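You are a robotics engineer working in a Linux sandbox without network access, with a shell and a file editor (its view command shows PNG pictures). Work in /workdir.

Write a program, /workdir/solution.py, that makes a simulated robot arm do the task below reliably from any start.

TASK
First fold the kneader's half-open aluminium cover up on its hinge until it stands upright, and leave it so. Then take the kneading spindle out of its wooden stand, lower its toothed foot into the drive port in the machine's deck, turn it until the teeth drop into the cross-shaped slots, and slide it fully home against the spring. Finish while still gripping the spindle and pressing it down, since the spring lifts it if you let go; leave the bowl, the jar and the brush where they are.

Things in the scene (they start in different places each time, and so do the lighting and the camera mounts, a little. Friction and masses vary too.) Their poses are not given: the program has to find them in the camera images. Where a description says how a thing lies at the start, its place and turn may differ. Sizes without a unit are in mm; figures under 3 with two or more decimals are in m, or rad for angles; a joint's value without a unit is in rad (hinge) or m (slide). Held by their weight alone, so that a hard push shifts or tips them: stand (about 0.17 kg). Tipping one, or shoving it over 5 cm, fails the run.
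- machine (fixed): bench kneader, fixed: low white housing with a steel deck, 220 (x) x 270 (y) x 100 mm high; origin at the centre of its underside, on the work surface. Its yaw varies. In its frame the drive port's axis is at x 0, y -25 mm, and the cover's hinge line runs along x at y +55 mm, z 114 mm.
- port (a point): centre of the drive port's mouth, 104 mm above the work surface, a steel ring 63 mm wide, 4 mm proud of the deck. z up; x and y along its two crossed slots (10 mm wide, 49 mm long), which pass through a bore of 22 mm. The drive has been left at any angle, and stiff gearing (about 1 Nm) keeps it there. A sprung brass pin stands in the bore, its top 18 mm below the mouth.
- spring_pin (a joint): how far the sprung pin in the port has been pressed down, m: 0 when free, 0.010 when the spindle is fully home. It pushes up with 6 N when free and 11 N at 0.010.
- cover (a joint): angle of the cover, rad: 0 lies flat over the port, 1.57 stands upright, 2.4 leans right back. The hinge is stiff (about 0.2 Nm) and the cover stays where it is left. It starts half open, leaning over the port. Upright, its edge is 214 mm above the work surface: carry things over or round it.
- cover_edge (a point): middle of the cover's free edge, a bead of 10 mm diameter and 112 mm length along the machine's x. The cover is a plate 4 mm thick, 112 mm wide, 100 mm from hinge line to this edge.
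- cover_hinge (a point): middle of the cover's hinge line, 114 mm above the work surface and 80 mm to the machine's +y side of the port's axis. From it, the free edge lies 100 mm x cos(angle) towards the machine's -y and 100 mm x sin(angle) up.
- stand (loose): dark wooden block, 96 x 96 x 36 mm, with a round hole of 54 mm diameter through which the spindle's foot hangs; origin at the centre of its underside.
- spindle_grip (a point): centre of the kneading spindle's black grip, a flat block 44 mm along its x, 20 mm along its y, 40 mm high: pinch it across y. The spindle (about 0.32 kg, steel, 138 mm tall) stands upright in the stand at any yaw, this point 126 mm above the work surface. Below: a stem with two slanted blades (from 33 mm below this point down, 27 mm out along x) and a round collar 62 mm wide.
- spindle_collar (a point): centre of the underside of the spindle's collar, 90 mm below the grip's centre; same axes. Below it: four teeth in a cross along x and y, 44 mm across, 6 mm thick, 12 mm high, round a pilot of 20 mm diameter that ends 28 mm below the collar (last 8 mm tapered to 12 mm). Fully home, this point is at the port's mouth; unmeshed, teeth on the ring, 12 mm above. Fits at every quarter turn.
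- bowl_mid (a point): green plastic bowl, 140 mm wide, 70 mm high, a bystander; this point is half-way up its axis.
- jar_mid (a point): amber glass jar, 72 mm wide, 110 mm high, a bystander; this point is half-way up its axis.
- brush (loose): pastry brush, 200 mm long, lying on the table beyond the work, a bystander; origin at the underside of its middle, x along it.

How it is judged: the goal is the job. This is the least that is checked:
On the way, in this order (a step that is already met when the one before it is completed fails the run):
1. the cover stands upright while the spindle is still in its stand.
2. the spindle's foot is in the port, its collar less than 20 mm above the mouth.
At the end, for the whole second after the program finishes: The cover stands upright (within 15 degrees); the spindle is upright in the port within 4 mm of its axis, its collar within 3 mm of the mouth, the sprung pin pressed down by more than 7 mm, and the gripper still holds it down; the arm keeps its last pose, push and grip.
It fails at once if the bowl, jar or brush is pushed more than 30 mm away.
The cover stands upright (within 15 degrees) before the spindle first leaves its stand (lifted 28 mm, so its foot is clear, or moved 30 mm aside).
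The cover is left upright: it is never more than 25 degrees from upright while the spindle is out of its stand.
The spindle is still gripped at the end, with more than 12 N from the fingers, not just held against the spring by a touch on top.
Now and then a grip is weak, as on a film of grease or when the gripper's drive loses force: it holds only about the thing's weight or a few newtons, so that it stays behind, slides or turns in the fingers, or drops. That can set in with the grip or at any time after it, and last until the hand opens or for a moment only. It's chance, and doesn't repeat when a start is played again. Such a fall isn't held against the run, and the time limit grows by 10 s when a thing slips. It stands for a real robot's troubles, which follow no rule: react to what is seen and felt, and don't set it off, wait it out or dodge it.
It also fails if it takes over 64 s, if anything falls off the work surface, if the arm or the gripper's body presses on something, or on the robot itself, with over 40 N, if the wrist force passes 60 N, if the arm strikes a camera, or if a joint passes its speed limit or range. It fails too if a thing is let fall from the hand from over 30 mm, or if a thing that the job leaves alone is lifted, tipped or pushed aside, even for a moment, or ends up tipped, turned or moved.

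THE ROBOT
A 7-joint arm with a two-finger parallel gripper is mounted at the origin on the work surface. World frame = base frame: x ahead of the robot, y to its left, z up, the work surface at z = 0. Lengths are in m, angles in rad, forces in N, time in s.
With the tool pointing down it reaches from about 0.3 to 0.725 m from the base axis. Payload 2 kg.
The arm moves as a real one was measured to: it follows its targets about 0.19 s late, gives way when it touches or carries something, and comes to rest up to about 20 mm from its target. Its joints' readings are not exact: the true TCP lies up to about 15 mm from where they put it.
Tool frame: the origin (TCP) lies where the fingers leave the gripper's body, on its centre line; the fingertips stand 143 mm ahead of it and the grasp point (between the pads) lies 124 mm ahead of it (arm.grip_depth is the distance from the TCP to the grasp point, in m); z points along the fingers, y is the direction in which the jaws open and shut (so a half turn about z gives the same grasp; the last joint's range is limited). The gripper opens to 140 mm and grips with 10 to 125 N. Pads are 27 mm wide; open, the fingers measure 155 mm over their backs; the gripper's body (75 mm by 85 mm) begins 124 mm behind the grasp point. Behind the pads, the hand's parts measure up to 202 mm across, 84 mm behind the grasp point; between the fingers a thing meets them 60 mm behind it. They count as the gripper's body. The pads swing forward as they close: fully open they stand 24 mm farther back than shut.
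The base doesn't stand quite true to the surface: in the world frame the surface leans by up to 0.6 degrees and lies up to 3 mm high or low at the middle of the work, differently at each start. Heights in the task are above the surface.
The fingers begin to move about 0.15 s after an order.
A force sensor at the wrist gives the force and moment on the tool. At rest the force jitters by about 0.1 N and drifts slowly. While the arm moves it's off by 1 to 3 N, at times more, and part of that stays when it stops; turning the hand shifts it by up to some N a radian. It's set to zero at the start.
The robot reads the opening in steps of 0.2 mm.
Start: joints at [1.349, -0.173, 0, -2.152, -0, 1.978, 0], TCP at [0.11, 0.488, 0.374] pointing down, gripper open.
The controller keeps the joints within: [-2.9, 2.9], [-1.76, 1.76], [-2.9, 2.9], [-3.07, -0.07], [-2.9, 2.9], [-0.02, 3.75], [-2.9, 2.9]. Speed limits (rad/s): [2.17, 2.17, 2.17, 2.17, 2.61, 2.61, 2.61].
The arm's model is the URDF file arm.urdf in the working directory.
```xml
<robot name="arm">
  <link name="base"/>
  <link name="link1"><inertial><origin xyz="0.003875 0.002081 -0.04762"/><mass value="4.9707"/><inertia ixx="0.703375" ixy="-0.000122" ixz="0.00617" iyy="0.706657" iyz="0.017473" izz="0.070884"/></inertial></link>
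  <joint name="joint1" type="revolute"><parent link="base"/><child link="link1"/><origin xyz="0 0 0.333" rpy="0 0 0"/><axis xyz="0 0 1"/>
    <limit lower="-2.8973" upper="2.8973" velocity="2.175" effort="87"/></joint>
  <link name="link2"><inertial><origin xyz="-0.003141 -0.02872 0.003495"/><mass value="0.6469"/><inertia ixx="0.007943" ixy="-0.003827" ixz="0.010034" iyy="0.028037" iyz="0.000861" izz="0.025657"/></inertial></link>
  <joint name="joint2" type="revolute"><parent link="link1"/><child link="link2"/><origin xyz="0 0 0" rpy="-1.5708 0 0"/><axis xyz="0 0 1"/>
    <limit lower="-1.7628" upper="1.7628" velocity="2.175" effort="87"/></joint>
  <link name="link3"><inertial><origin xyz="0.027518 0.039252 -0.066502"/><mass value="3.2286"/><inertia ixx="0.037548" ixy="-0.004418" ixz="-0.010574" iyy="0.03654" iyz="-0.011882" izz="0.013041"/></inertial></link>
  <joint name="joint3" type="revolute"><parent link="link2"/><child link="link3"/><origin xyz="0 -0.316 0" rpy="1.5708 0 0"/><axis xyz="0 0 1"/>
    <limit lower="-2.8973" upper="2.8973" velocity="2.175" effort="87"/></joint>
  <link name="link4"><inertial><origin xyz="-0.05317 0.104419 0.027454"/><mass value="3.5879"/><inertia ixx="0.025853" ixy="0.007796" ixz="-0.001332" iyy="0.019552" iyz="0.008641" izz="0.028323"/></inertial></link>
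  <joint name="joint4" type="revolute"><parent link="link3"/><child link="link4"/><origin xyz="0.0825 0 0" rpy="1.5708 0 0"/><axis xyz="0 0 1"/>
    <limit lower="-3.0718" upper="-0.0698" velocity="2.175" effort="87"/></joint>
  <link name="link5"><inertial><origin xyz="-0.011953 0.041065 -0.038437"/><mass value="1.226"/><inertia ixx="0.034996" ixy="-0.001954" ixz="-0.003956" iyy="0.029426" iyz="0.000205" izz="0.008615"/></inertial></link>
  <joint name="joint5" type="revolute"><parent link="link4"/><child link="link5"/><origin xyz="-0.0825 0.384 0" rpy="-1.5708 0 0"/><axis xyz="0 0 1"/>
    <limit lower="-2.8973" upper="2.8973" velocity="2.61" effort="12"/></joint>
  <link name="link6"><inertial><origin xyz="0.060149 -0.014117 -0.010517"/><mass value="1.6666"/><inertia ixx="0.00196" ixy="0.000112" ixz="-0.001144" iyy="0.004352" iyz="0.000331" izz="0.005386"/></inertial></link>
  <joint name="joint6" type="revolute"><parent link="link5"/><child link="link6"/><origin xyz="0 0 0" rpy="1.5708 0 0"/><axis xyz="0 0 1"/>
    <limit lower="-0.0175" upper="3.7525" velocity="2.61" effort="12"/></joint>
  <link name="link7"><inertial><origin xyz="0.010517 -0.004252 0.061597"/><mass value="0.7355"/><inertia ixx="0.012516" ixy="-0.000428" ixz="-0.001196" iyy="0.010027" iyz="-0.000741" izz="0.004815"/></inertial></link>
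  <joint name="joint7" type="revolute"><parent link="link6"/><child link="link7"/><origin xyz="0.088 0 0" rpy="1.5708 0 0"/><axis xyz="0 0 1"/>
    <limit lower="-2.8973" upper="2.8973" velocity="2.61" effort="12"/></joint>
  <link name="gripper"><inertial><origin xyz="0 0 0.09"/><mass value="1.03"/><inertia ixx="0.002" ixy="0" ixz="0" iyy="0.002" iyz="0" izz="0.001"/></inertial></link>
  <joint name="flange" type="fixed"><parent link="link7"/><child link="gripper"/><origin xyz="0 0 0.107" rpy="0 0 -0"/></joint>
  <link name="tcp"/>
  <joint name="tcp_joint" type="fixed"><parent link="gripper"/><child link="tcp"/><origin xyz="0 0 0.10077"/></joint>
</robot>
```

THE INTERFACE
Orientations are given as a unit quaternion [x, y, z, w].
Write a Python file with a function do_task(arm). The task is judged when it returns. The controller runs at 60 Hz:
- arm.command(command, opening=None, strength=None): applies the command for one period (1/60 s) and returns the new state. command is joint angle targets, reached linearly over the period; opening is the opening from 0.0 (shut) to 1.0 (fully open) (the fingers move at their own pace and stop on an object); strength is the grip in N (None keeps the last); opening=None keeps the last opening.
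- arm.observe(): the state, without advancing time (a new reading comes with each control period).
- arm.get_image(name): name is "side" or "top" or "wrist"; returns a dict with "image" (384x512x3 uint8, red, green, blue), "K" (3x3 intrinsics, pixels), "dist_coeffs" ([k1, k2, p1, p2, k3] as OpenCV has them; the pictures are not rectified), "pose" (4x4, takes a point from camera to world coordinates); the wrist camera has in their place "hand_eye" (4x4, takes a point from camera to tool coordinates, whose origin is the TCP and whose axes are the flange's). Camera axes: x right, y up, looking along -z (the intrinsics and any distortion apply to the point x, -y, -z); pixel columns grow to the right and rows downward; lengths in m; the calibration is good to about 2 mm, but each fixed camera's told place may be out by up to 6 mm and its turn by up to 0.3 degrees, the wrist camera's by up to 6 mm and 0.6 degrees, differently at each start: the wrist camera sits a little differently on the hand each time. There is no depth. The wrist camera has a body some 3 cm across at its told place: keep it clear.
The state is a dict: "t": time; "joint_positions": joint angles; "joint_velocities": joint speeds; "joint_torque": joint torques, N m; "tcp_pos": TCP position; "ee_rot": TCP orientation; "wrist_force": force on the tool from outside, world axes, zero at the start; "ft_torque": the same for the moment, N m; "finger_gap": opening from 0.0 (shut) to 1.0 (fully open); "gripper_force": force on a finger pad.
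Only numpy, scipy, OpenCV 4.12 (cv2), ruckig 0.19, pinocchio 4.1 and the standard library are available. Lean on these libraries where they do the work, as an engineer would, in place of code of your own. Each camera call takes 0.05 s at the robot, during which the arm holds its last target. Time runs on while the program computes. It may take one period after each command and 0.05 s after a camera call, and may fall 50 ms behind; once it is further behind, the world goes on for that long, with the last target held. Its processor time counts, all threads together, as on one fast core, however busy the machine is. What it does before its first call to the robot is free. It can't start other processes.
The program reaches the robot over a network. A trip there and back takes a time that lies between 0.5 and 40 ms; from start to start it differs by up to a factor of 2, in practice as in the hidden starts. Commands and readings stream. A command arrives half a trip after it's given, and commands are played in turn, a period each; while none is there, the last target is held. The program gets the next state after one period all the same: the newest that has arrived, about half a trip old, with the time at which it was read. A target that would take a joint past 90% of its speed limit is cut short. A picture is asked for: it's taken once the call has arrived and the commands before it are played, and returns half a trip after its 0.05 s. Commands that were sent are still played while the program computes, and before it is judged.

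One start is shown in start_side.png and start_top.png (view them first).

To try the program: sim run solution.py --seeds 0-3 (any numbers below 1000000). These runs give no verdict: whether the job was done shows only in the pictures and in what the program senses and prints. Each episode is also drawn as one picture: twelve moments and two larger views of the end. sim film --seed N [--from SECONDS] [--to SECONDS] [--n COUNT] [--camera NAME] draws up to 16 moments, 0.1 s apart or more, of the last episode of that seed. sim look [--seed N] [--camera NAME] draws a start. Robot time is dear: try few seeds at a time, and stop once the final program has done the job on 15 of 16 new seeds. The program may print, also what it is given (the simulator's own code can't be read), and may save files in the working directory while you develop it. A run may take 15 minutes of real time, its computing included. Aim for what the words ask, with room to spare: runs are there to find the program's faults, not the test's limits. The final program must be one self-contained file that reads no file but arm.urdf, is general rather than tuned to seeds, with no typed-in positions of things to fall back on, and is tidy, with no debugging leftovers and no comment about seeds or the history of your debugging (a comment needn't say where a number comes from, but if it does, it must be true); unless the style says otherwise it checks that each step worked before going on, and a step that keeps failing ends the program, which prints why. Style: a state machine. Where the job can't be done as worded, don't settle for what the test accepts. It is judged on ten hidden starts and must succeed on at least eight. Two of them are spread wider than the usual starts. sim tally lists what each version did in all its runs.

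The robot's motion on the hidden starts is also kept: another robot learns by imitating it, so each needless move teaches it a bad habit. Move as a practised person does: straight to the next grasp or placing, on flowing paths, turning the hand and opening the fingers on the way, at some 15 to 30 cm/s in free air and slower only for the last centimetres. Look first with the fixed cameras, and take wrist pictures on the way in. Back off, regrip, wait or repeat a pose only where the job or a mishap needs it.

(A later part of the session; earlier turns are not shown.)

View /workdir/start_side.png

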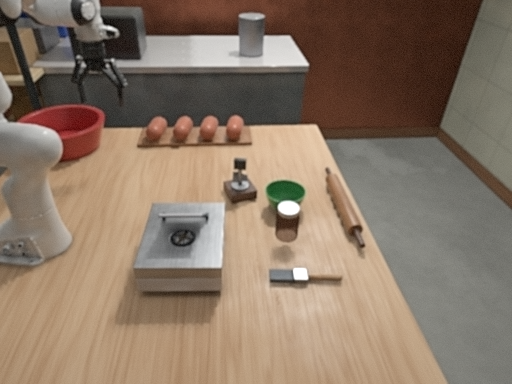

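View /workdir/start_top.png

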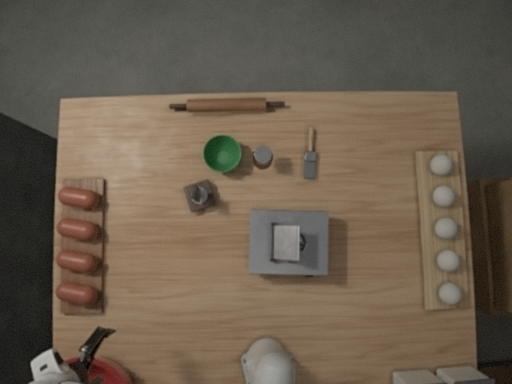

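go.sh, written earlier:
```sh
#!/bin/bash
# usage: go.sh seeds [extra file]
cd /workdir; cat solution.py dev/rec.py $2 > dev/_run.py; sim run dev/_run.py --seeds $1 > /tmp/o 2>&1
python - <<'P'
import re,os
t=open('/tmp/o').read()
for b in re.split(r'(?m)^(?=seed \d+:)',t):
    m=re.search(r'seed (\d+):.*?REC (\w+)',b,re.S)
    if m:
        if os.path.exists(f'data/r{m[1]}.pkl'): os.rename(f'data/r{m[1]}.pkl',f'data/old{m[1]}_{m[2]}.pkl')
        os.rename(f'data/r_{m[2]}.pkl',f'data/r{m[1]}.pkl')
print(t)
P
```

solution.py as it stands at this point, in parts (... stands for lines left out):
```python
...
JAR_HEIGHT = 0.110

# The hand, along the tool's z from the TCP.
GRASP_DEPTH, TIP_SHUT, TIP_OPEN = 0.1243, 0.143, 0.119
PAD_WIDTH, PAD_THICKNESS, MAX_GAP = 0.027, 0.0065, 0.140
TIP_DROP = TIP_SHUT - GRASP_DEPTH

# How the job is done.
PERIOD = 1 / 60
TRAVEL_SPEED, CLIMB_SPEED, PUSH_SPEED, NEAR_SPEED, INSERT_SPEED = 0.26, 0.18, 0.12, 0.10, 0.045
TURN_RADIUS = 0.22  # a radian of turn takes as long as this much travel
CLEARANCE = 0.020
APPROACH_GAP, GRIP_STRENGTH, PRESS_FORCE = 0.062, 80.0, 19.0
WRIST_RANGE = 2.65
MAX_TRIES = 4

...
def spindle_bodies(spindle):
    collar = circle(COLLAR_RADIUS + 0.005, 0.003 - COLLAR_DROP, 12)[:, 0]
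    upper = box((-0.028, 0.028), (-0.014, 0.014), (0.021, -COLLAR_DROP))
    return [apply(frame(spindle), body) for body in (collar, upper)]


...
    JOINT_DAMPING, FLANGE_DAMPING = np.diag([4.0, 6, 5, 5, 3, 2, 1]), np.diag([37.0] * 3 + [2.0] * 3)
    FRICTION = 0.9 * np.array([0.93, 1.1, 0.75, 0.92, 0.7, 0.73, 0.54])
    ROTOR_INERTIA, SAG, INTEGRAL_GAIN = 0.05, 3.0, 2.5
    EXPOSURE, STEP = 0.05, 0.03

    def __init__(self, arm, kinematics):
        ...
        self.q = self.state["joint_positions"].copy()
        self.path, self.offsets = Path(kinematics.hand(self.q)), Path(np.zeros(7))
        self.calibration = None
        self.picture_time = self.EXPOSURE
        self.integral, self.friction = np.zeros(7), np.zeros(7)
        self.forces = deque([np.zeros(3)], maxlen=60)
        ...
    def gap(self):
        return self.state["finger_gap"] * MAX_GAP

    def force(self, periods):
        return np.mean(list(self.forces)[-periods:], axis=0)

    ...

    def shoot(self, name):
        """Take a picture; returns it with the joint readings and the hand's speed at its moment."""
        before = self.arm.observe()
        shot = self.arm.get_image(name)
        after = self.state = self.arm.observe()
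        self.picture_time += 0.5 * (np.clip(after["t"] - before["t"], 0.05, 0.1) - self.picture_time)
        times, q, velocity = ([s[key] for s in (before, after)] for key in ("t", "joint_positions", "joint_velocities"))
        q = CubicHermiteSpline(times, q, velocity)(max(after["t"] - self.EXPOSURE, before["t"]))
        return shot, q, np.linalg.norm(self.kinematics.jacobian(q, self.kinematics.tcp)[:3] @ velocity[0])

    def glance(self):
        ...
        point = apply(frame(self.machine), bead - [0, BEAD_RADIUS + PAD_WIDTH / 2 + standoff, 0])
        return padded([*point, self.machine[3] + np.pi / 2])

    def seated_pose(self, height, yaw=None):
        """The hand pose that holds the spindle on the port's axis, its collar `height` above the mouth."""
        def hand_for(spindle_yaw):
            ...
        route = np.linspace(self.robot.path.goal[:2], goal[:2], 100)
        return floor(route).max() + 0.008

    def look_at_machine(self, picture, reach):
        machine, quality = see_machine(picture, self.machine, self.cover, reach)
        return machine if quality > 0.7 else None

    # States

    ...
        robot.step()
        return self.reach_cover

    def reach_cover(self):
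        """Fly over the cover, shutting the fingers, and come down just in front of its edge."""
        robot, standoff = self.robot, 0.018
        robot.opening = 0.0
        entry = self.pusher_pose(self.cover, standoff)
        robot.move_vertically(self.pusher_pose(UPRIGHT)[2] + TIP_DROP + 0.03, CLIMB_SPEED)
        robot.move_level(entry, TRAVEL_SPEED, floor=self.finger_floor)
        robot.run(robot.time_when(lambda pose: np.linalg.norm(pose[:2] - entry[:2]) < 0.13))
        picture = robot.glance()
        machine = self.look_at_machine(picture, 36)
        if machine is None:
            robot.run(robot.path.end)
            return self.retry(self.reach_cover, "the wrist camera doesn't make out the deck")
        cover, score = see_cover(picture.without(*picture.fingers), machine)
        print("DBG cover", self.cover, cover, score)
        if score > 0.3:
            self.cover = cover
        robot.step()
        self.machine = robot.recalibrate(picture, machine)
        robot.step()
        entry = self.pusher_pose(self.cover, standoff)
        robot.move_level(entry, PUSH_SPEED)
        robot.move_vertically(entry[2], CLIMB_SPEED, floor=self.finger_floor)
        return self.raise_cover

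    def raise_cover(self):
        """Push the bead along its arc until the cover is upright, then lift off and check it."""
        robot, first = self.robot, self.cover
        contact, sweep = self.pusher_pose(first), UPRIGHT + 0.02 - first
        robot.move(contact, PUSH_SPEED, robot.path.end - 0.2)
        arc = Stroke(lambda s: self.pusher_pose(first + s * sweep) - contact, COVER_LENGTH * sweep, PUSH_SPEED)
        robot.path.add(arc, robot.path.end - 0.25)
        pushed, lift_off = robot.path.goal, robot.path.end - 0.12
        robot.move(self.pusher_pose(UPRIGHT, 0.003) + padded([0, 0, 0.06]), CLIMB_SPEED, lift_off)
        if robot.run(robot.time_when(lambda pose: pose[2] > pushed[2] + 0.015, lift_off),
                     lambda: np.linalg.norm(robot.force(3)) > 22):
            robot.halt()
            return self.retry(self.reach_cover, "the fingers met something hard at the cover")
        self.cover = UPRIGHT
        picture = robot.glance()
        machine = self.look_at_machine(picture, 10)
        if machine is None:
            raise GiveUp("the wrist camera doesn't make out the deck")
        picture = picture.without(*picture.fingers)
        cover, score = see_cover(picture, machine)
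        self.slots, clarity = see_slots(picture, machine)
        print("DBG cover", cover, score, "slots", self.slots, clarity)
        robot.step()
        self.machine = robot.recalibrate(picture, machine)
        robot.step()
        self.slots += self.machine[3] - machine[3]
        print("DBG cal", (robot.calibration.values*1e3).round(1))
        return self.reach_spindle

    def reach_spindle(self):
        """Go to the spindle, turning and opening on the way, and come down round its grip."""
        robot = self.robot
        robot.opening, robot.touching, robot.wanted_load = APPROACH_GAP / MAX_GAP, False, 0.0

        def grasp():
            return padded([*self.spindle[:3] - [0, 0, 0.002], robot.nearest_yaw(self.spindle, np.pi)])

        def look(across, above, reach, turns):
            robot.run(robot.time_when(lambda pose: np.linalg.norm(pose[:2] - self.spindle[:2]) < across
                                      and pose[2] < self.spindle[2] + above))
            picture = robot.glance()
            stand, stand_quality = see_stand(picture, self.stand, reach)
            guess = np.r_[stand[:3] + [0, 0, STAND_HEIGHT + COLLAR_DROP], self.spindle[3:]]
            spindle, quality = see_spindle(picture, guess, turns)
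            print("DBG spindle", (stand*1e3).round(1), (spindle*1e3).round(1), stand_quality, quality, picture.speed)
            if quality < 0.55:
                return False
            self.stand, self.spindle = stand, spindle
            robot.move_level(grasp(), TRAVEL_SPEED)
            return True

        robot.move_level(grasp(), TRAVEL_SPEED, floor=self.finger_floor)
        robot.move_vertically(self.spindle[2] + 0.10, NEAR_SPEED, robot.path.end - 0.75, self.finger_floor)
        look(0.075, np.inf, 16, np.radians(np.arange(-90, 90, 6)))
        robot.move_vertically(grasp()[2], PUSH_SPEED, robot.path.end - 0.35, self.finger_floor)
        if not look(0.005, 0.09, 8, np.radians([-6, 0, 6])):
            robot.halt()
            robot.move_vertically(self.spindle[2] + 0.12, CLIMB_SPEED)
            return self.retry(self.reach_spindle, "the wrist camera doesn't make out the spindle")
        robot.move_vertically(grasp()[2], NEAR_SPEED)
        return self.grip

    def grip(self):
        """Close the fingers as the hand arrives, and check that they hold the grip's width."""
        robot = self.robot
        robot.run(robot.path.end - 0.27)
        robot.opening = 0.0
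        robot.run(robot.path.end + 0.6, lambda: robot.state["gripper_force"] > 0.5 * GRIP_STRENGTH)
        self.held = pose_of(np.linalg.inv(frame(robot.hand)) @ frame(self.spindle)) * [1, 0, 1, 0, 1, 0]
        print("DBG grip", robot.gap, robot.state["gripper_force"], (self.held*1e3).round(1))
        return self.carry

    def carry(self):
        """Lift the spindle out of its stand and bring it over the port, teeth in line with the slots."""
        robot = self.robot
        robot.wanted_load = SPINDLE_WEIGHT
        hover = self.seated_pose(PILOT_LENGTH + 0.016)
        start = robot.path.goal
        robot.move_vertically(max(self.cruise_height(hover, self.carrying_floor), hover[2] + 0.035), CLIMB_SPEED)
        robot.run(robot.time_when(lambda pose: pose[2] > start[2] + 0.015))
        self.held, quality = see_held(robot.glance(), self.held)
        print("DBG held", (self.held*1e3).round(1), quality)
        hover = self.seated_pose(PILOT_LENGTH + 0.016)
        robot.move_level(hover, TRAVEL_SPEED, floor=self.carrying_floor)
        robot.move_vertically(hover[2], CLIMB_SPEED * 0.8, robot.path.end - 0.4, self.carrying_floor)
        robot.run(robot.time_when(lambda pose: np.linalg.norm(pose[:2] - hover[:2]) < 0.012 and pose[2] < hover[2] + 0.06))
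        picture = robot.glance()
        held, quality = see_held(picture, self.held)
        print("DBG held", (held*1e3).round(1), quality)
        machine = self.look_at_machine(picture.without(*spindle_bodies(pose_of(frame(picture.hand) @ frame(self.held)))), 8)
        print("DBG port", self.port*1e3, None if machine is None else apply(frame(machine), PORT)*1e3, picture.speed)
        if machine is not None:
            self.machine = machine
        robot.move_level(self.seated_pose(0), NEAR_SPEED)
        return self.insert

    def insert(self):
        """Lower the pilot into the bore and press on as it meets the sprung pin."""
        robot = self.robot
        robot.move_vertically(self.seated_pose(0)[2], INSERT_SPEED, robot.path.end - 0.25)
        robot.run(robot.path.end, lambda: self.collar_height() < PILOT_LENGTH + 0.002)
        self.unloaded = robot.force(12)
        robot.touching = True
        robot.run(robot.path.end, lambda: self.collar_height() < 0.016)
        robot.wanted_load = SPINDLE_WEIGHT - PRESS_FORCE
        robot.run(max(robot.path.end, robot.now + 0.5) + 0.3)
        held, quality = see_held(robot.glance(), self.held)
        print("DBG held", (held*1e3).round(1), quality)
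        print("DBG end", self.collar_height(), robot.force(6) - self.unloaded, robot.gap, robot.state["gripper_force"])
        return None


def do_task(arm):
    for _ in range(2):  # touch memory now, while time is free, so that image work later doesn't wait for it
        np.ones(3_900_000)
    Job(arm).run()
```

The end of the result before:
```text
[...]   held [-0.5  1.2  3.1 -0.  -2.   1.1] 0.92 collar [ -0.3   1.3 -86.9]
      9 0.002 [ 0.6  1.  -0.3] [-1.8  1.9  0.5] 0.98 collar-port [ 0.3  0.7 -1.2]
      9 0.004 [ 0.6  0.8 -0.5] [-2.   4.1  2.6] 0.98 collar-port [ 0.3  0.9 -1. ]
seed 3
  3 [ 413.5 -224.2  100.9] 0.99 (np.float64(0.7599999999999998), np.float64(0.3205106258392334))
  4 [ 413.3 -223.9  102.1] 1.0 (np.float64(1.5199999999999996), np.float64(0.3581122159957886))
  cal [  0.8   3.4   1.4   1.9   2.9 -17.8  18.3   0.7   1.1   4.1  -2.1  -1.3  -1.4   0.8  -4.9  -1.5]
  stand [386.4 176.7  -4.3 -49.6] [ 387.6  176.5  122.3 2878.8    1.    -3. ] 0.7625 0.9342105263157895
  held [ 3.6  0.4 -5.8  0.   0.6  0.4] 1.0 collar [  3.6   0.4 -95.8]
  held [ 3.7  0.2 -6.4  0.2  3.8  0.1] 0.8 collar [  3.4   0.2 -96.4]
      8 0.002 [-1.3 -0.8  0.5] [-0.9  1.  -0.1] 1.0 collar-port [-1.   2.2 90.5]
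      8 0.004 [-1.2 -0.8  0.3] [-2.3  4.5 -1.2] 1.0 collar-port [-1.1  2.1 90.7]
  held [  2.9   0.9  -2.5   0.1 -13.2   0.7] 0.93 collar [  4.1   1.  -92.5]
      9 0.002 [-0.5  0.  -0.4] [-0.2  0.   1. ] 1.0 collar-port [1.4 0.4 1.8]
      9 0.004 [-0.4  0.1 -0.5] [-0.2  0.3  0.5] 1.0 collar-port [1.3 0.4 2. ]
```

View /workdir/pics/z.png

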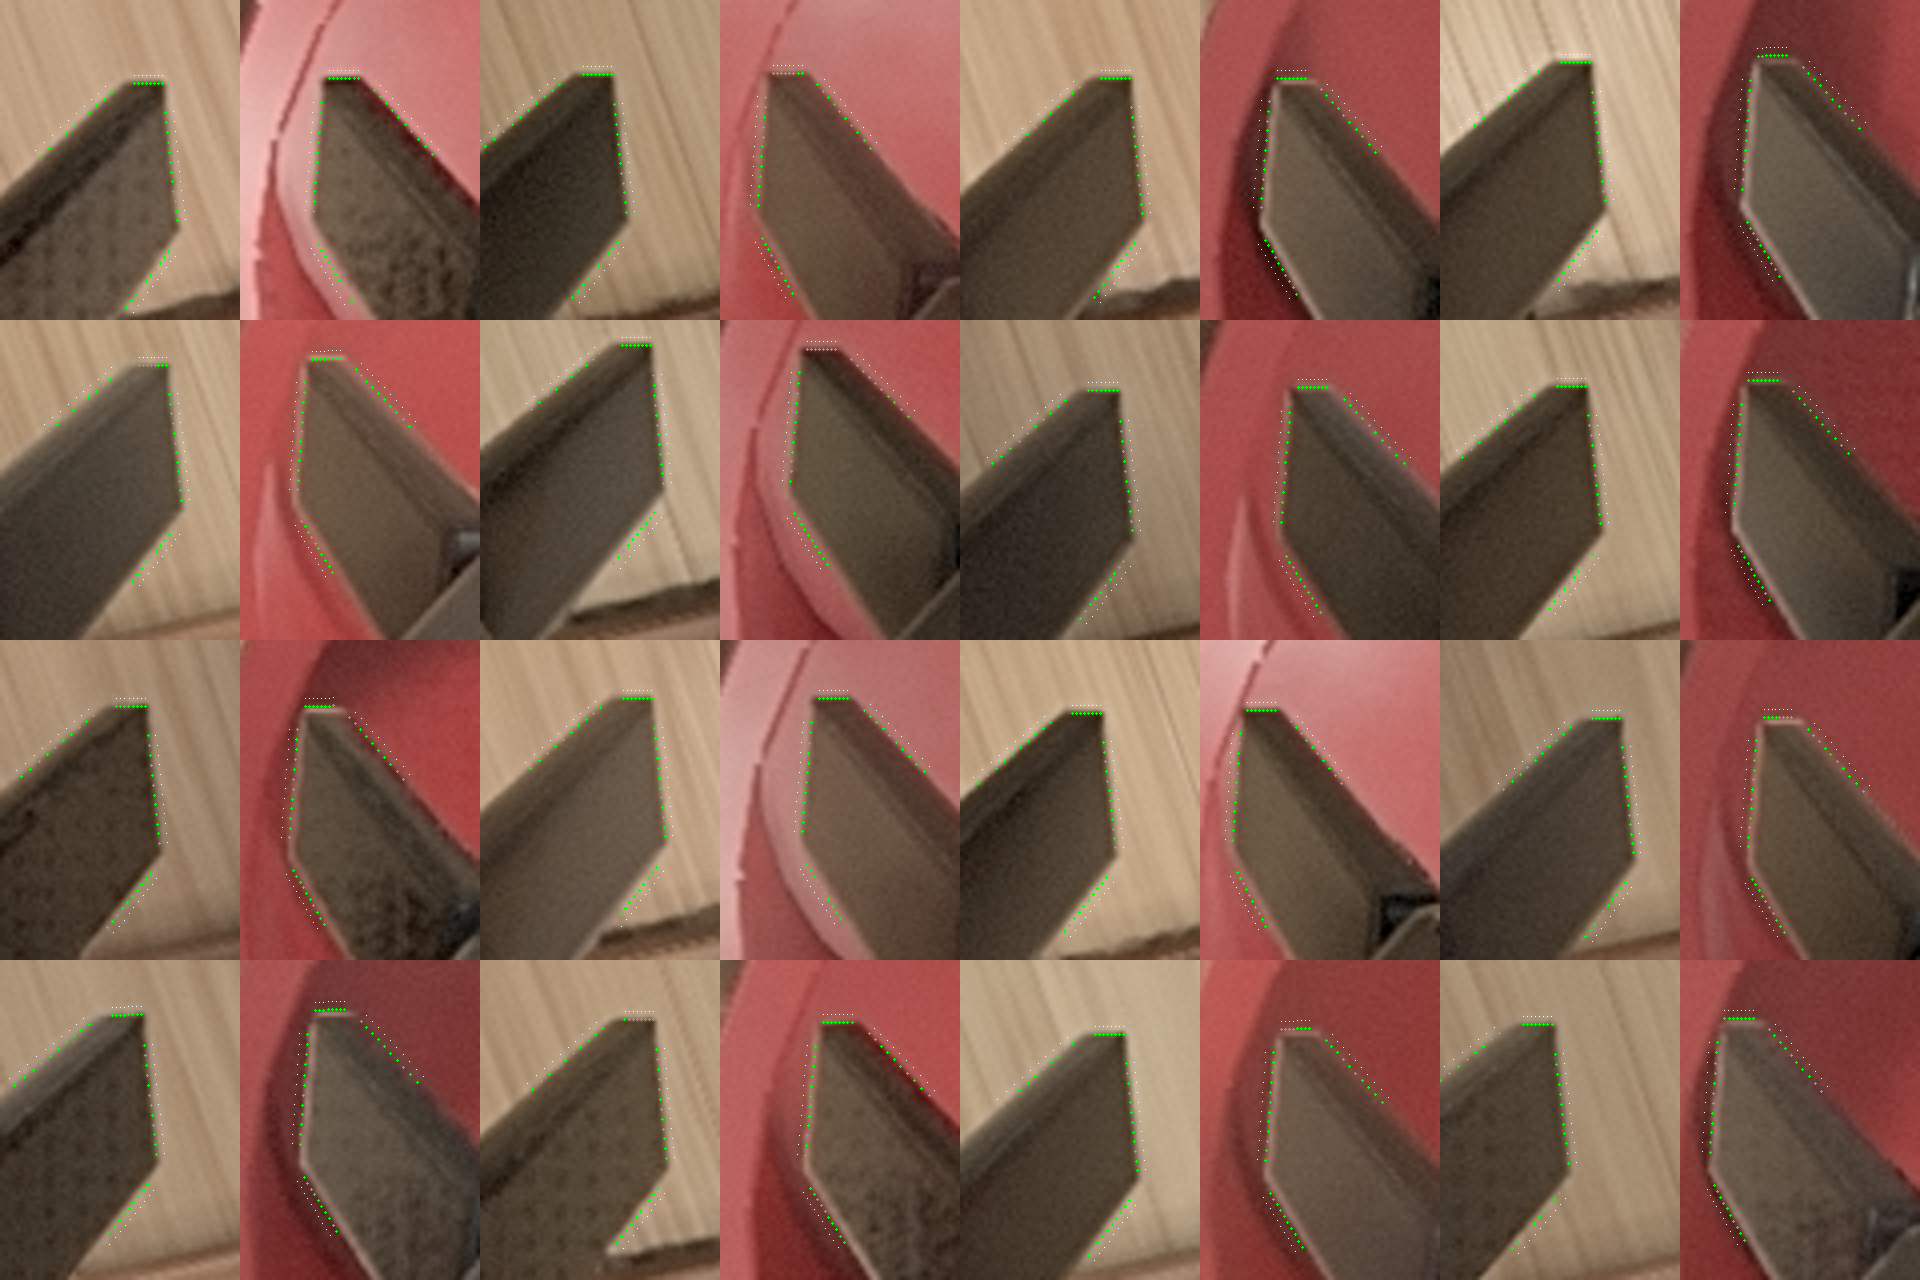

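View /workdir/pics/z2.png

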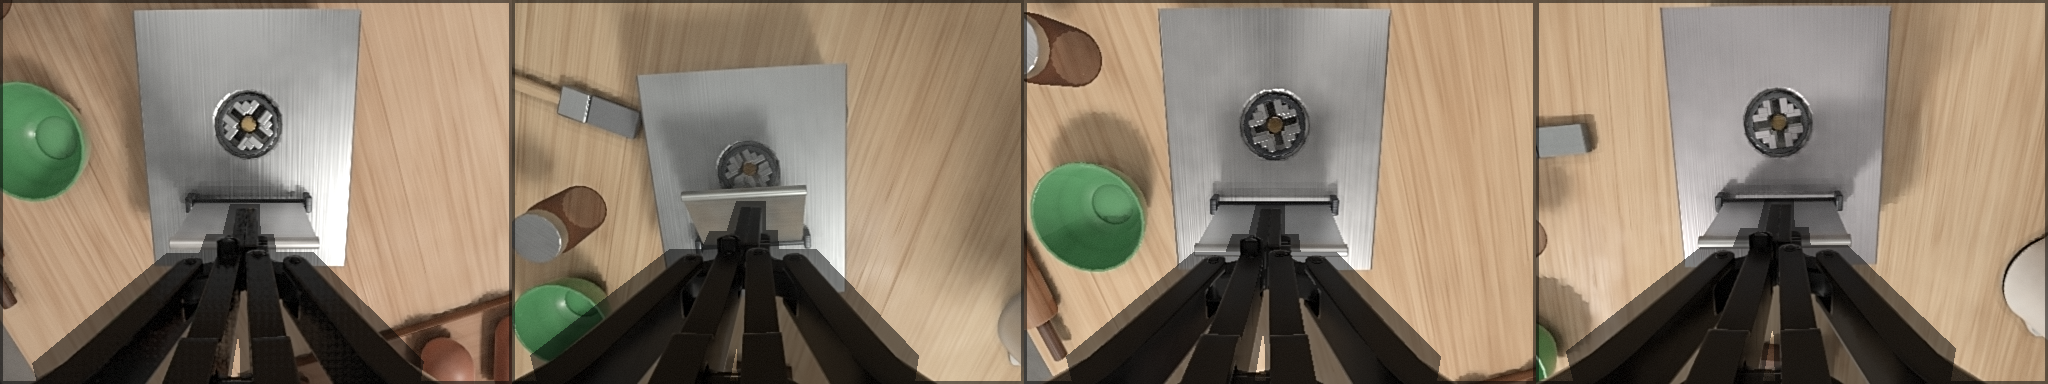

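```bash
cd /workdir; python - <<'E'
s=open('solution.py').read()
def rep(a,b,n=1):
    global s
    assert s.count(a)>=1,a
    s=s.replace(a,b)
def between(a,b,new):
    global s
    i=s.index(a); j=s.index(b,i); s=s[:i]+new+s[j:]
rep("0.1243, 0.143, 0.119","0.1243, 0.143, 0.116")
rep("EXPOSURE, STEP = 0.05, 0.03","PICTURE_AGE, STEP = 0.057, 0.03")
rep("self.picture_time = self.EXPOSURE","self.picture_time = 0.08")
rep("self.EXPOSURE","self.PICTURE_AGE")
rep("80.0, 19.0","80.0, 18.0")
rep('''    def look_at_machine(self, picture, reach):
        machine, quality = see_machine(picture, self.machine, self.cover, reach)
        return machine if quality > 0.7 else None
''','''    def look_at_machine(self, picture, doubt):
        machine, quality = see_machine(picture, self.machine, self.cover, doubt)
        return machine if quality > 0.65 else None

    def look_at_held(self, picture, threshold=SLIP_SEEN):
        """Follow the spindle if it has moved in the fingers; returns how far it has."""
        held, quality = see_held(picture, self.held)
        moved = np.linalg.norm(apply(frame(held), [0, 0, -FOOT_DROP]) - apply(frame(self.held), [0, 0, -FOOT_DROP]))
        print("DBG held", (held*1e3).round(1), round(quality,2), round(moved*1e3,1))
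        if quality < 0.5:
            return 0.0
        if moved > threshold:
            self.held = held
        return moved

    def hand_is_empty(self):
        return self.robot.gap < GRIP_SIZE[1] / 2

    def grip_is_firm(self):
        return abs(self.robot.gap - GRIP_SIZE[1]) < 0.004 and self.robot.state["gripper_force"] > GRIP_STRENGTH / 2

    def pressure(self, periods=4):
        """The upward force of the port on the spindle."""
        return self.robot.force(periods)[2] - self.unloaded[2]
''')
rep("WRIST_RANGE = 2.65","SLIP_SEEN = 0.005  # less than this can't be told from the noise of the wrist picture\nWRIST_RANGE = 2.65")
rep('''    def force(self, periods):''','''    @property
    def speed(self):
        jacobian = self.kinematics.jacobian(self.state["joint_positions"], self.kinematics.tcp)
        return np.linalg.norm(jacobian[:3] @ self.state["joint_velocities"])

    def force(self, periods):''')
rep('''        before = self.arm.observe()
''','''        before, speed = self.arm.observe(), self.speed
''')
rep("return shot, q, np.linalg.norm(self.kinematics.jacobian(q, self.kinematics.tcp)[:3] @ velocity[0])","return shot, q, speed")
between('    def reach_cover(self)','def do_task','''    def reach_cover(self):
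        """Fly over the cover, shutting the fingers, and come down just in front of its edge."""
        robot, standoff = self.robot, 0.018
        robot.opening, robot.touching = 0.0, False
        entry = self.pusher_pose(self.cover, standoff)
        robot.move_vertically(self.pusher_pose(UPRIGHT)[2] + TIP_DROP + 0.03, CLIMB_SPEED)
        robot.move_level(entry, TRAVEL_SPEED, floor=self.finger_floor)
        robot.run(robot.time_when(lambda pose: np.linalg.norm(pose[:2] - entry[:2]) < 0.13))
        picture = robot.glance()
        machine = self.look_at_machine(picture, 0.015)
        if machine is None:
            robot.run(robot.path.end)
            return self.retry(self.reach_cover, "the wrist camera doesn't make out the deck")
        cover, score = see_cover(picture.without(*picture.fingers), machine)
        print("DBG cover", self.cover, cover, score)
        if score > 0.3:
            self.cover = cover
        robot.step()
        self.machine = robot.recalibrate(picture, machine)
        robot.step()
        entry = self.pusher_pose(self.cover, standoff)
        robot.move_level(entry, PUSH_SPEED)
        robot.move_vertically(entry[2], CLIMB_SPEED, floor=self.finger_floor)
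        return self.raise_cover

    def raise_cover(self):
        """Push the bead along its arc until the cover is upright, and lift off."""
        robot, first = self.robot, self.cover
        contact, sweep = self.pusher_pose(first), max(UPRIGHT + 0.05 - first, 0.0)  # the arm gives way a little
        robot.move(contact, PUSH_SPEED, robot.path.end - 0.2)
        arc = Stroke(lambda s: self.pusher_pose(first + s * sweep) - contact, COVER_LENGTH * sweep, PUSH_SPEED)
        robot.path.add(arc, robot.path.end - 0.25)
        lift_off = robot.path.end - 0.12
        robot.move(self.pusher_pose(UPRIGHT) + padded([0, 0, 0.06]), CLIMB_SPEED, lift_off)
        for until, touching in ((arc.start, False), (lift_off + 0.15, True)):
            robot.touching = touching
            if robot.run(until, lambda: np.linalg.norm(robot.force(3)) > 20):
                robot.halt()
                return self.retry(self.reach_cover, "the fingers met something hard at the cover")
        robot.touching = False
        self.cover = UPRIGHT
        return self.check_cover

    def check_cover(self):
        """While rising from the cover, see that it is upright and how the port's slots lie."""
        robot = self.robot
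        robot.move_level(self.grasp_pose(), TRAVEL_SPEED, floor=self.finger_floor)
        robot.run(robot.time_when(lambda pose: pose[2] > self.pusher_pose(UPRIGHT)[2] + 0.025))
        picture = robot.glance()
        machine = self.look_at_machine(picture, 0.004)
        if machine is None:
            robot.halt()
            return self.retry(self.reach_cover, "the wrist camera doesn't make out the deck")
        picture = picture.without(*picture.fingers)
        self.cover, score = see_cover(picture, machine)
        slots, clarity = see_slots(picture, machine)
        print("DBG cover", self.cover, score, "slots", slots, clarity)
        robot.step()
        self.machine = robot.recalibrate(picture, machine)
        self.slots = slots + self.machine[3] - machine[3]
        robot.step()
        print("DBG cal", (robot.calibration.values*1e3).round(1))
        if self.cover < UPRIGHT - COVER_TOLERANCE:
            robot.halt()
            return self.retry(self.reach_cover, "the cover isn't upright yet")
        if self.cover > UPRIGHT + 1.5 * COVER_TOLERANCE:
            raise GiveUp("the cover has gone past upright")
        return self.reach_spindle

    def reach_spindle(self):
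        """Go to the spindle, turning and opening on the way, and come down round its grip."""
        robot = self.robot
        robot.opening = APPROACH_GAP / MAX_GAP

        def look(across, above, reach, turns):
            robot.run(robot.time_when(lambda pose: np.linalg.norm(pose[:2] - self.spindle[:2]) < across
                                      and pose[2] < self.spindle[2] + above))
            picture = robot.glance()
            stand, stand_quality = see_stand(picture, self.stand, reach)
            guess = np.r_[stand[:3] + [0, 0, STAND_HEIGHT + COLLAR_DROP], self.spindle[3:]]
            spindle, quality = see_spindle(picture, guess, np.radians(turns))
            print("DBG spindle", (stand*1e3).round(1), (spindle*1e3).round(1), round(stand_quality,2), round(quality,2))
            if quality > 0.6:
                self.stand, self.spindle = stand, spindle
                robot.move_level(self.grasp_pose(), TRAVEL_SPEED)
            return quality > 0.6

        any_turn = np.arange(-90, 90, 6)
        robot.move_level(self.grasp_pose(), TRAVEL_SPEED, floor=self.finger_floor)
        if not (look(0.07, np.inf, 16, any_turn) or look(0.003, np.inf, 24, any_turn)):
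            return self.retry(self.reach_spindle, "the wrist camera doesn't make out the spindle")
        robot.move_vertically(self.grasp_pose()[2] + 0.03, DESCENT_SPEED, robot.path.end - 0.55, self.finger_floor)
        robot.move_vertically(self.grasp_pose()[2], NEAR_SPEED, robot.path.end - 0.27)
        look(0.005, 0.095, 6, [-6, 0, 6])
        robot.move_vertically(self.grasp_pose()[2], NEAR_SPEED)
        if robot.run(robot.path.end - 0.27, lambda: robot.force(3)[2] > 12):
            robot.halt()
            robot.move_vertically(self.spindle[2] + 0.14, CLIMB_SPEED)
            robot.run(robot.path.end)
            return self.retry(self.reach_spindle, "the fingers landed on the spindle")
        return self.grip

    def grip(self):
        """Close the fingers as the hand arrives, and check their gap and force."""
        robot = self.robot
        robot.opening = 0.0
        if not robot.run(max(robot.path.end, robot.now + 0.3) + 0.5, self.grip_is_firm):
            return self.retry(self.let_go, "the grip isn't firm")
        self.held = pose_of(np.linalg.inv(frame(robot.hand)) @ frame(self.spindle)) * [1, 0, 1, 0, 1, 0]
        print("DBG grip", robot.gap, robot.state["gripper_force"], (self.held*1e3).round(1))
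        return self.lift

    def lift(self):
        """Draw the spindle straight up, and see that it comes along."""
        robot = self.robot
        robot.wanted_load = SPINDLE_WEIGHT
        start, hover = robot.path.goal, self.seated_pose(HOVER_HEIGHT)
        robot.move_vertically(max(self.cruise_height(hover, self.carrying_floor), hover[2] + 0.035), CLIMB_SPEED)
        robot.run(robot.time_when(lambda pose: pose[2] > start[2] + 0.018))
        gripped = self.held
        self.look_at_held(robot.glance(), 0.0)
        if gripped[2] - self.held[2] > SLIP_SEEN + 0.001 or not self.grip_is_firm():
            return self.retry(self.put_back, "the spindle slips in the fingers")
        return self.carry

    def put_back(self):
        """Lower a slipping spindle into its stand again."""
        robot = self.robot
        robot.halt()
        robot.run(robot.path.end, self.hand_is_empty)
        if not self.hand_is_empty():
            self.look_at_held(robot.glance())
            robot.move_vertically(self.spindle[2] - self.held[2], NEAR_SPEED)
            robot.run(robot.path.end, self.hand_is_empty)
        return self.let_go

    def let_go(self):
        """Open the hand at the stand and rise to where the spindle can be seen."""
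        robot = self.robot
        robot.halt()
        robot.opening, robot.wanted_load = APPROACH_GAP / MAX_GAP, 0.0
        robot.run(robot.now + 0.8, lambda: robot.gap > 2 * GRIP_SIZE[1])
        robot.move_vertically(self.spindle[2] + 0.12, CLIMB_SPEED)
        robot.run(robot.path.end - 0.1)
        return self.reach_spindle

    def carry(self):
        """Bring the spindle over the port, its teeth in line with the slots, and aim by a last picture."""
        robot, hover = self.robot, self.seated_pose(HOVER_HEIGHT)
        robot.move_level(hover, TRAVEL_SPEED, floor=self.carrying_floor)
        robot.move_vertically(hover[2], DESCENT_SPEED, robot.path.end - 0.4, self.carrying_floor)
        if robot.run(robot.time_when(lambda pose: np.linalg.norm(pose[:2] - hover[:2]) < 0.012
                                     and pose[2] < hover[2] + 0.06), self.hand_is_empty):
            return self.retry(self.find_again, "the spindle fell from the fingers")
        picture = robot.glance()
        self.look_at_held(picture)
        machine = self.look_at_machine(picture.without(*spindle_bodies(frame(picture.hand) @ frame(self.held))), 0.003)
        print("DBG port", None if machine is None else (apply(frame(machine), PORT)-self.port)*1e3)
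        if machine is not None:
            self.machine = machine
        robot.move_level(self.seated_pose(HOVER_HEIGHT), NEAR_SPEED)
        return self.insert

    def insert(self):
        """Lower the pilot into the bore."""
        robot = self.robot
        robot.move_vertically(self.seated_pose(0)[2], INSERT_SPEED, robot.path.end - 0.25)
        robot.run(robot.path.end, lambda: self.collar_height() < PILOT_LENGTH + 0.004 or self.hand_is_empty())
        self.unloaded, robot.touching = robot.force(12), True
        robot.run(robot.path.end + 0.3, lambda: self.collar_height() < TOOTH_HEIGHT + 0.005 or self.pressure() > 13
                  or self.hand_is_empty())
        if self.hand_is_empty():
            return self.retry(self.find_again, "the spindle fell from the fingers")
        if self.collar_height() > TOOTH_HEIGHT + 0.007:
            return self.retry(self.back_off, "the pilot missed the bore")
        return self.press

    def back_off(self):
        """Rise from the port to aim anew."""
        robot = self.robot
        robot.halt()
        robot.wanted_load = SPINDLE_WEIGHT
        robot.move_vertically(self.seated_pose(HOVER_HEIGHT + 0.035)[2], NEAR_SPEED)
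        robot.run(robot.path.end - 0.3)
        robot.touching = False
        robot.run(robot.path.end)
        self.look_at_held(robot.glance(), 0.0)
        return self.carry

    def press(self):
        """Press against the spring until the spindle stops, and judge by height and force where it is."""
        robot = self.robot
        robot.wanted_load = SPINDLE_WEIGHT - PRESS_FORCE
        settled = max(robot.path.end, robot.now + 0.55)
        robot.run(settled + 0.6, lambda: self.collar_height() < -0.007
                  or (robot.now > settled and robot.speed < 0.003 and self.pressure(8) > HOME_FORCE))
        sunk = self.collar_height() < -0.007
        if sunk:
            robot.wanted_load = 0.0
        self.look_at_held(robot.glance())
        height = self.collar_height()
        print("DBG end", height, robot.force(6) - self.unloaded, robot.gap, robot.state["gripper_force"])
        if height > TOOTH_HEIGHT + 0.008:
            return self.retry(self.back_off, "the pilot missed the bore")
        if sunk or not self.grip_is_firm() or self.pressure() < HOME_FORCE or abs(self.held[2]) > 0.012:
            return self.retry(self.regrip, "the spindle slips in the fingers")
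        if height > TOOTH_HEIGHT / 2:
            return self.retry(self.turn, "the teeth rest on the ring")
        return None

    def turn(self):
        """Turn the spindle under light pressure, a little one way and then the other, until its teeth drop in."""
        robot = self.robot
        robot.wanted_load = SPINDLE_WEIGHT - 0.4 * PRESS_FORCE
        start, resting = robot.path.goal, self.collar_height()
        way = np.sign(robot.state["joint_positions"][6]) or 1.0  # the long sweep unwinds the wrist
        for angle in (-0.2, np.pi / 2):
            robot.move(self.seated_pose(0, start[3] + way * angle), 0.45 * TURN_RADIUS)
            if robot.run(robot.path.end + 0.1, lambda: self.collar_height() < resting - 0.0015):
                yaw = start[3] + wrap(robot.hand[3] - start[3])
                robot.halt()
                robot.move(self.seated_pose(0, yaw), TURN_RADIUS)
                self.slots = yaw
                break
        return self.press

    def regrip(self):
        """With the spindle standing on the sprung pin, open the fingers and take a fresh grip."""
        robot = self.robot
        robot.halt()
        robot.wanted_load = 0.0
        yaw = robot.path.goal[3]
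        robot.move(self.seated_pose(PIN_TRAVEL, yaw), NEAR_SPEED)
        robot.run(robot.path.end + 0.1)
        robot.opening, robot.touching = 0.04 / MAX_GAP, False
        robot.run(robot.now + 0.8, lambda: robot.gap > 0.03)
        self.held = np.zeros(6)
        robot.move(self.seated_pose(PIN_TRAVEL, yaw), NEAR_SPEED)
        robot.run(robot.path.end - 0.1)
        self.unloaded = robot.force(8) - [0, 0, SPINDLE_WEIGHT]
        robot.opening, robot.touching = 0.0, True
        robot.run(robot.now + 0.8, self.grip_is_firm)
        if self.hand_is_empty():
            return self.retry(self.find_again, "the spindle fell from the fingers")
        self.look_at_held(robot.glance(), 0.0)
        robot.move_vertically(self.seated_pose(0, yaw)[2], INSERT_SPEED)
        return self.press

    def find_again(self):
        robot = self.robot
        robot.halt()
        robot.wanted_load = 0.0
        robot.run(robot.now + 1.5)
        robot.shoot("top"); robot.shoot("side"); robot.glance()
        raise GiveUp("lost")


''')
rep('''    def seated_pose(''','''    def grasp_pose(self):
        return padded([*self.spindle[:3] - [0, 0, 0.002], self.robot.nearest_yaw(self.spindle, np.pi)])

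    def seated_pose(''')
rep("return [apply(frame(spindle), body) for body in (collar, upper)]","return [apply(spindle, body) for body in (collar, upper)]")
rep("TRAVEL_SPEED, CLIMB_SPEED, PUSH_SPEED, NEAR_SPEED, INSERT_SPEED = 0.26, 0.18, 0.12, 0.10, 0.045","TRAVEL_SPEED, CLIMB_SPEED, DESCENT_SPEED = 0.26, 0.18, 0.16\nPUSH_SPEED, NEAR_SPEED, INSERT_SPEED = 0.12, 0.08, 0.045")
rep("CLEARANCE = 0.020","CLEARANCE, HOVER_HEIGHT = 0.020, PILOT_LENGTH + 0.016\nCOVER_TOLERANCE = np.radians(10)")
rep("APPROACH_GAP, GRIP_STRENGTH, PRESS_FORCE = 0.062, 80.0, 18.0","APPROACH_GAP, GRIP_STRENGTH = 0.062, 80.0\nPRESS_FORCE, HOME_FORCE = 19.0, 13.0  # the spring takes 11 N")
open('solution.py','w').write(s)
E
dev/go.sh 4-9
```

```text
seed 4: ran (17.32 s, 0.13 s of it while the program computed)
  peaks (forces smoothed over 0.04 s; joint_speed as a share of its limit): {'wrist_N': 13.17, 'joint_speed': 0.26}
  printed:
     0.00 s  survey
     0.33 s  reach_cover
    DBG cover 0.9599999999999997 0.9999999999999997 0.39450029532114667
     2.04 s  raise_cover
     3.74 s  check_cover
    DBG cover 1.5599999999999996 0.2537224491437276 slots 0.13962634015954636 0.9113242907239564
    DBG cal [ 2.1  9.   2.1 -6.8 14.8 -6.9 25.8  1.   0.   2.3  0.3 -2.3  0.   0.8 -2.3  0.6]
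     4.06 s  reach_spindle
    DBG spindle [ 555.9 -123.6    1.5 1475.1] [ 556.3 -124.   127.3 2798.7   -8.     5.3] 0.74 0.83
    DBG spindle [ 556.4 -126.     2.5 1468.9] [ 555.7 -125.6  129.1 2818.     3.2    5.6] 0.85 0.93
     7.05 s  grip
    DBG grip 0.017876 79.67708945274353 [ 0.  -0.   2.3 -0.   2.   0. ]
     7.43 s  lift
    DBG held [-0.1 -0.5  1.  -0.1 -0.3 -0.1] 1.0 1.4
     7.97 s  carry
    DBG held [ 4.4 -0.4 -7.3 -0.1 52.1 -0.1] 0.83 8.2
    DBG port [ 0.861  -0.8651  2.3197]
     9.92 s  insert
    10.65 s  press
    DBG held [ 5.6 -0.9 -9.8 -0.  46.9 -0.5] 0.97 3.2
    DBG end -0.008158613700459755 [ 1.3286 -1.6662  9.5714] 0.017876 80.5411434173584
    11.18 s  setback: the spindle slips in the fingers
    11.18 s  regrip
    DBG held [  4.3   0.7 -15.5   0.1  41.4   0.4] 0.97 15.4
    12.90 s  press
    DBG held [  3.6   0.1 -11.9   0.1  41.5  -0.1] 0.88 3.7
    DBG end -0.011292623380751737 [-0.5527  3.1614  8.0946] 0.017222 86.32080719224177
    13.50 s  setback: the spindle slips in the fingers
    13.50 s  regrip
    DBG held [ 0.7  0.6 -5.8 -0.1 12.5  0.5] 0.97 5.8
    15.28 s  press
    DBG held [ 1.   0.6 -6.2 -0.2  9.   0.6] 1.0 0.8
    DBG end -0.0012725488623197417 [-1.9187  0.4585 16.8627] 0.01744 80.3713519788289
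    15.95 s  done: the cover is upright and the spindle is held home
    REC 857b7b81
seed 5: ran (15.24 s, 0.05 s of it while the program computed)
  peaks (forces smoothed over 0.04 s; joint_speed as a share of its limit): {'wrist_N': 13.31, 'joint_speed': 0.45}
  printed:
     0.00 s  survey
     0.28 s  reach_cover
    DBG cover 0.9599999999999997 0.9199999999999998 0.4482003450393677
     3.57 s  raise_cover
     5.37 s  check_cover
    DBG cover 1.5199999999999996 0.2545783519744873 slots 0.5585053606381855 0.8986489918241441
    DBG cal [  4.1   3.7   2.   -3.3   9.7 -11.8  27.5   1.1   0.4   2.1  -1.5  -3.6  -0.6   1.2  -2.5   0.1]
     5.68 s  reach_spindle
    DBG spindle [ 415.8  198.9    1.3 1195.5] [ 415.6  198.7  127.  2561.8   -3.7  -10.8] 0.84 0.82
    DBG spindle [ 416.4  199.3    0.9 1190.9] [ 416.8  198.6  126.9 2568.8  -11.9   -6.4] 0.79 0.92
     8.70 s  grip
    DBG grip 0.018094000000000002 71.14900588989258 [ -0.2   0.    1.5   0.  -12.9  -0. ]
     9.07 s  lift
    DBG held [ 0.2  0.   1.9  0.   1.3 -0.3] 0.93 1.4
     9.62 s  carry
    DBG held [ 0.  -0.2  2.   0.   3.4 -0.4] 0.9 0.4
    DBG port [-0.1524  0.0023  1.0849]
    12.41 s  insert
    13.28 s  press
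    DBG held [ 0.4 -0.5  1.6  0.  -3.2 -0.8] 0.87 1.0
    DBG end -0.003586838724687333 [ 1.6418 -1.1797 15.4605] 0.018094000000000002 80.46083450317383
    13.93 s  done: the cover is upright and the spindle is held home
    REC fa074ccb
seed 6: ran (13.21 s, 0.15 s of it while the program computed)
  peaks (forces smoothed over 0.04 s; joint_speed as a share of its limit): {'wrist_N': 12.52, 'joint_speed': 0.28}
  printed:
     0.00 s  survey
     0.31 s  reach_cover
    DBG cover 0.8399999999999999 0.9199999999999998 0.46735556920369464
     2.40 s  raise_cover
     4.18 s  check_cover
    DBG cover 1.5999999999999992 0.2806563377380371 slots 0.6283185307179586 0.9110462769562362
    DBG cal [ 1.4  8.2  4.9 -8.3  7.6 -6.8 24.9  1.   0.5  1.5 -0.6 -0.9  0.1  0.1 -1.6 -0.3]
     4.50 s  reach_spindle
    DBG spindle [ 502.9 -229.2    0.5 1454.3] [ 503.7 -229.3  127.  1561.5   -4.4   11.8] 0.96 0.93
    DBG spindle [ 502.7 -230.3    1.8 1455.7] [ 503.6 -230.9  127.8 1550.8  -11.9   10.7] 0.86 0.93
     7.48 s  grip
    DBG grip 0.017876 79.34053301811218 [ -0.3   0.    1.9  -0.  -12.3   0. ]
     7.87 s  lift
    DBG held [ 0.9  0.8 -0.7 -0.  -2.1  0.5] 0.98 2.7
     8.42 s  carry
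    DBG held [ 0.8  0.6 -0.6 -0.   3.6  0.5] 0.87 0.8
    DBG port [-0.8185 -0.8156  1.1766]
    10.30 s  insert
    11.13 s  press
    DBG held [ 1.1  0.7 -0.9 -0.1 -3.1  0.5] 1.0 0.4
    DBG end -0.0025274640451492386 [ 1.2227 -0.1297 16.7635] 0.017876 80.75084567070007
    11.80 s  done: the cover is upright and the spindle is held home
    REC a1b195f8
seed 7: ran (15.07 s, 0.07 s of it while the program computed)
  peaks (forces smoothed over 0.04 s; joint_speed as a share of its limit): {'wrist_N': 13.04, 'joint_speed': 0.38}
  printed:
     0.00 s  survey
     0.33 s  reach_cover
    DBG cover 0.6399999999999999 0.7199999999999999 0.6049050887425741
     3.88 s  raise_cover
     5.92 s  check_cover
    DBG cover 1.5599999999999996 0.3244197964668274 slots 1.2915436464758039 0.9174347969957382
    DBG cal [ 2.6  5.1  4.6 -6.2  5.7 -4.  25.8  1.   0.1  0.3  0.3 -2.1  0.1  0.6 -0.1  0.4]
     6.23 s  reach_spindle
    DBG spindle [463.4  87.5   1.5  35.5] [ 463.8   86.9  127.7 2518.9  -10.4   -6.7] 0.86 0.8
    DBG spindle [462.8  89.1   3.2  51.8] [ 463.3   88.6  129.3 2454.2   -9.    -6.1] 0.86 0.93
     8.98 s  grip
    DBG grip 0.017876 78.93757224082947 [ 0.2  0.   2.1 -0.  -9.7 -0. ]
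     9.37 s  lift
    DBG held [ 1.1 -0.1  0.7 -0.  -1.4  0. ] 1.0 1.4
     9.93 s  carry
    DBG held [ 1.  -0.1  0.7 -0.   2.  -0. ] 0.87 0.5
    DBG port [-0.4109 -0.5439  2.2506]
    12.29 s  insert
    13.09 s  press
    DBG held [ 0.4  0.1  4.1  0.1 -9.   0.1] 1.0 3.4
    DBG end -0.0033439127167784605 [-0.4397 -0.9799 15.9847] 0.017876 80.55551648139954
    13.76 s  done: the cover is upright and the spindle is held home
    REC 6122b1b2
seed 8: ran (13.62 s, 0.08 s of it while the program computed)
  peaks (forces smoothed over 0.04 s; joint_speed as a share of its limit): {'wrist_N': 13.83, 'joint_speed': 0.33}
  printed:
     0.00 s  survey
     0.35 s  reach_cover
    DBG cover 0.8399999999999999 0.9199999999999998 0.44781291484832764
     2.27 s  raise_cover
     4.08 s  check_cover
    DBG cover 1.5599999999999996 0.34337306022644043 slots 1.3089969389957472 0.9285874546002337
    DBG cal [ 1.   5.4  1.8 -8.1  7.2 -2.9 21.   0.8  0.7  0.   1.6 -0.6  0.3  0.4  0.4 -0.4]
     4.38 s  reach_spindle
    DBG spindle [ 449.8 -275.7    2.2 1179.4] [ 450.3 -275.6  128.2 1803.8    0.3   12.4] 0.84 0.93
    DBG spindle [ 449.7 -274.8    2.9 1178.2] [ 450.4 -274.7  127.9 1814.4   -9.3    9.7] 0.88 0.89
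     7.72 s  grip
    DBG grip 0.018094000000000002 69.19247031211853 [ 0.2 -0.   2.1  0.  -9.8  0. ]
     8.10 s  lift
    DBG held [ 1.7  0.5  1.6  0.1 -0.2  0.2] 1.0 0.8
     8.66 s  carry
    DBG held [ 1.2  1.4 -4.1  0.1 11.9  0.9] 0.88 6.1
    DBG port [0.0016 0.1039 0.9637]
    10.90 s  insert
    11.63 s  press
    DBG held [ 1.4  0.6 -4.3  0.1 10.7  0.3] 0.97 0.9
    DBG end -0.0013891138695422828 [ 0.2854 -0.2505 17.0212] 0.017222 86.14884495735168
    12.31 s  done: the cover is upright and the spindle is held home
    REC 974dc3f5
seed 9: ran (17.88 s, 0.21 s of it while the program computed)
  peaks (forces smoothed over 0.04 s; joint_speed as a share of its limit): {'wrist_N': 14.16, 'joint_speed': 0.46}
  printed:
     0.00 s  survey
     0.33 s  reach_cover
    DBG cover 0.8799999999999998 0.9199999999999998 0.45544517040252686
     3.92 s  raise_cover
     5.72 s  check_cover
    DBG cover 1.5199999999999996 0.2625356912612915 slots 0.6981317007977318 0.9266917554943045
    DBG cal [ 2.9  8.5  7.4 -4.9 20.4 -4.3 27.1  1.1  2.9 -0.4 -2.1 -2.   0.1  1.2 -0.  -2.5]
     6.03 s  reach_spindle
    DBG spindle [511.  174.9   0.7 462.5] [ 511.5  176.7  125.9 2181.7    4.8   12.4] 0.9 0.87
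    DBG spindle [509.9 177.6   0.8 468.7] [ 509.8  178.8  126.  2122.     4.7    6.5] 0.87 0.91
     8.90 s  grip
    DBG grip 0.017876 79.28131699562073 [-0.1  0.   2.4 -0.   4.8  0. ]
     9.28 s  lift
    DBG held [-0.3  0.4 -2.8  0.  -3.4  0.3] 0.98 5.2
     9.83 s  carry
    DBG held [-1.8  0.5  2.   0.  -4.2  0.4] 0.9 5.0
    DBG port [-0.1181  0.4548  1.6501]
    12.50 s  insert
    13.42 s  press
    DBG held [-1.3  0.3  0.5  0.  -2.2  0.3] 0.98 3.5
    DBG end -0.006901226906143559 [ 0.9074  0.0493 13.3978] 0.017876 80.24266719818115
    14.16 s  setback: the spindle slips in the fingers
    14.16 s  regrip
    DBG held [-1.6  1.  -9.5  0.   5.1  0.6] 0.97 9.8
    15.72 s  press
    DBG held [ -1.3   0.9 -10.   -0.    1.1   0.6] 0.98 0.9
    DBG end -0.0033724636777952427 [ 0.6599 -0.3886 13.9555] 0.017222 80.05327463150024
    16.44 s  done: the cover is upright and the spindle is held home
    REC 3212512a
seed 4 drawn, picture: /workdir/pics/film_28_4.png
seed 5 drawn, picture: /workdir/pics/film_28_5.png
seed 6 drawn, picture: /workdir/pics/film_28_6.png
seed 7 drawn, picture: /workdir/pics/film_28_7.png
seed 8 drawn, picture: /workdir/pics/film_28_8.png
seed 9 drawn, picture: /workdir/pics/film_28_9.png
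6 run
```

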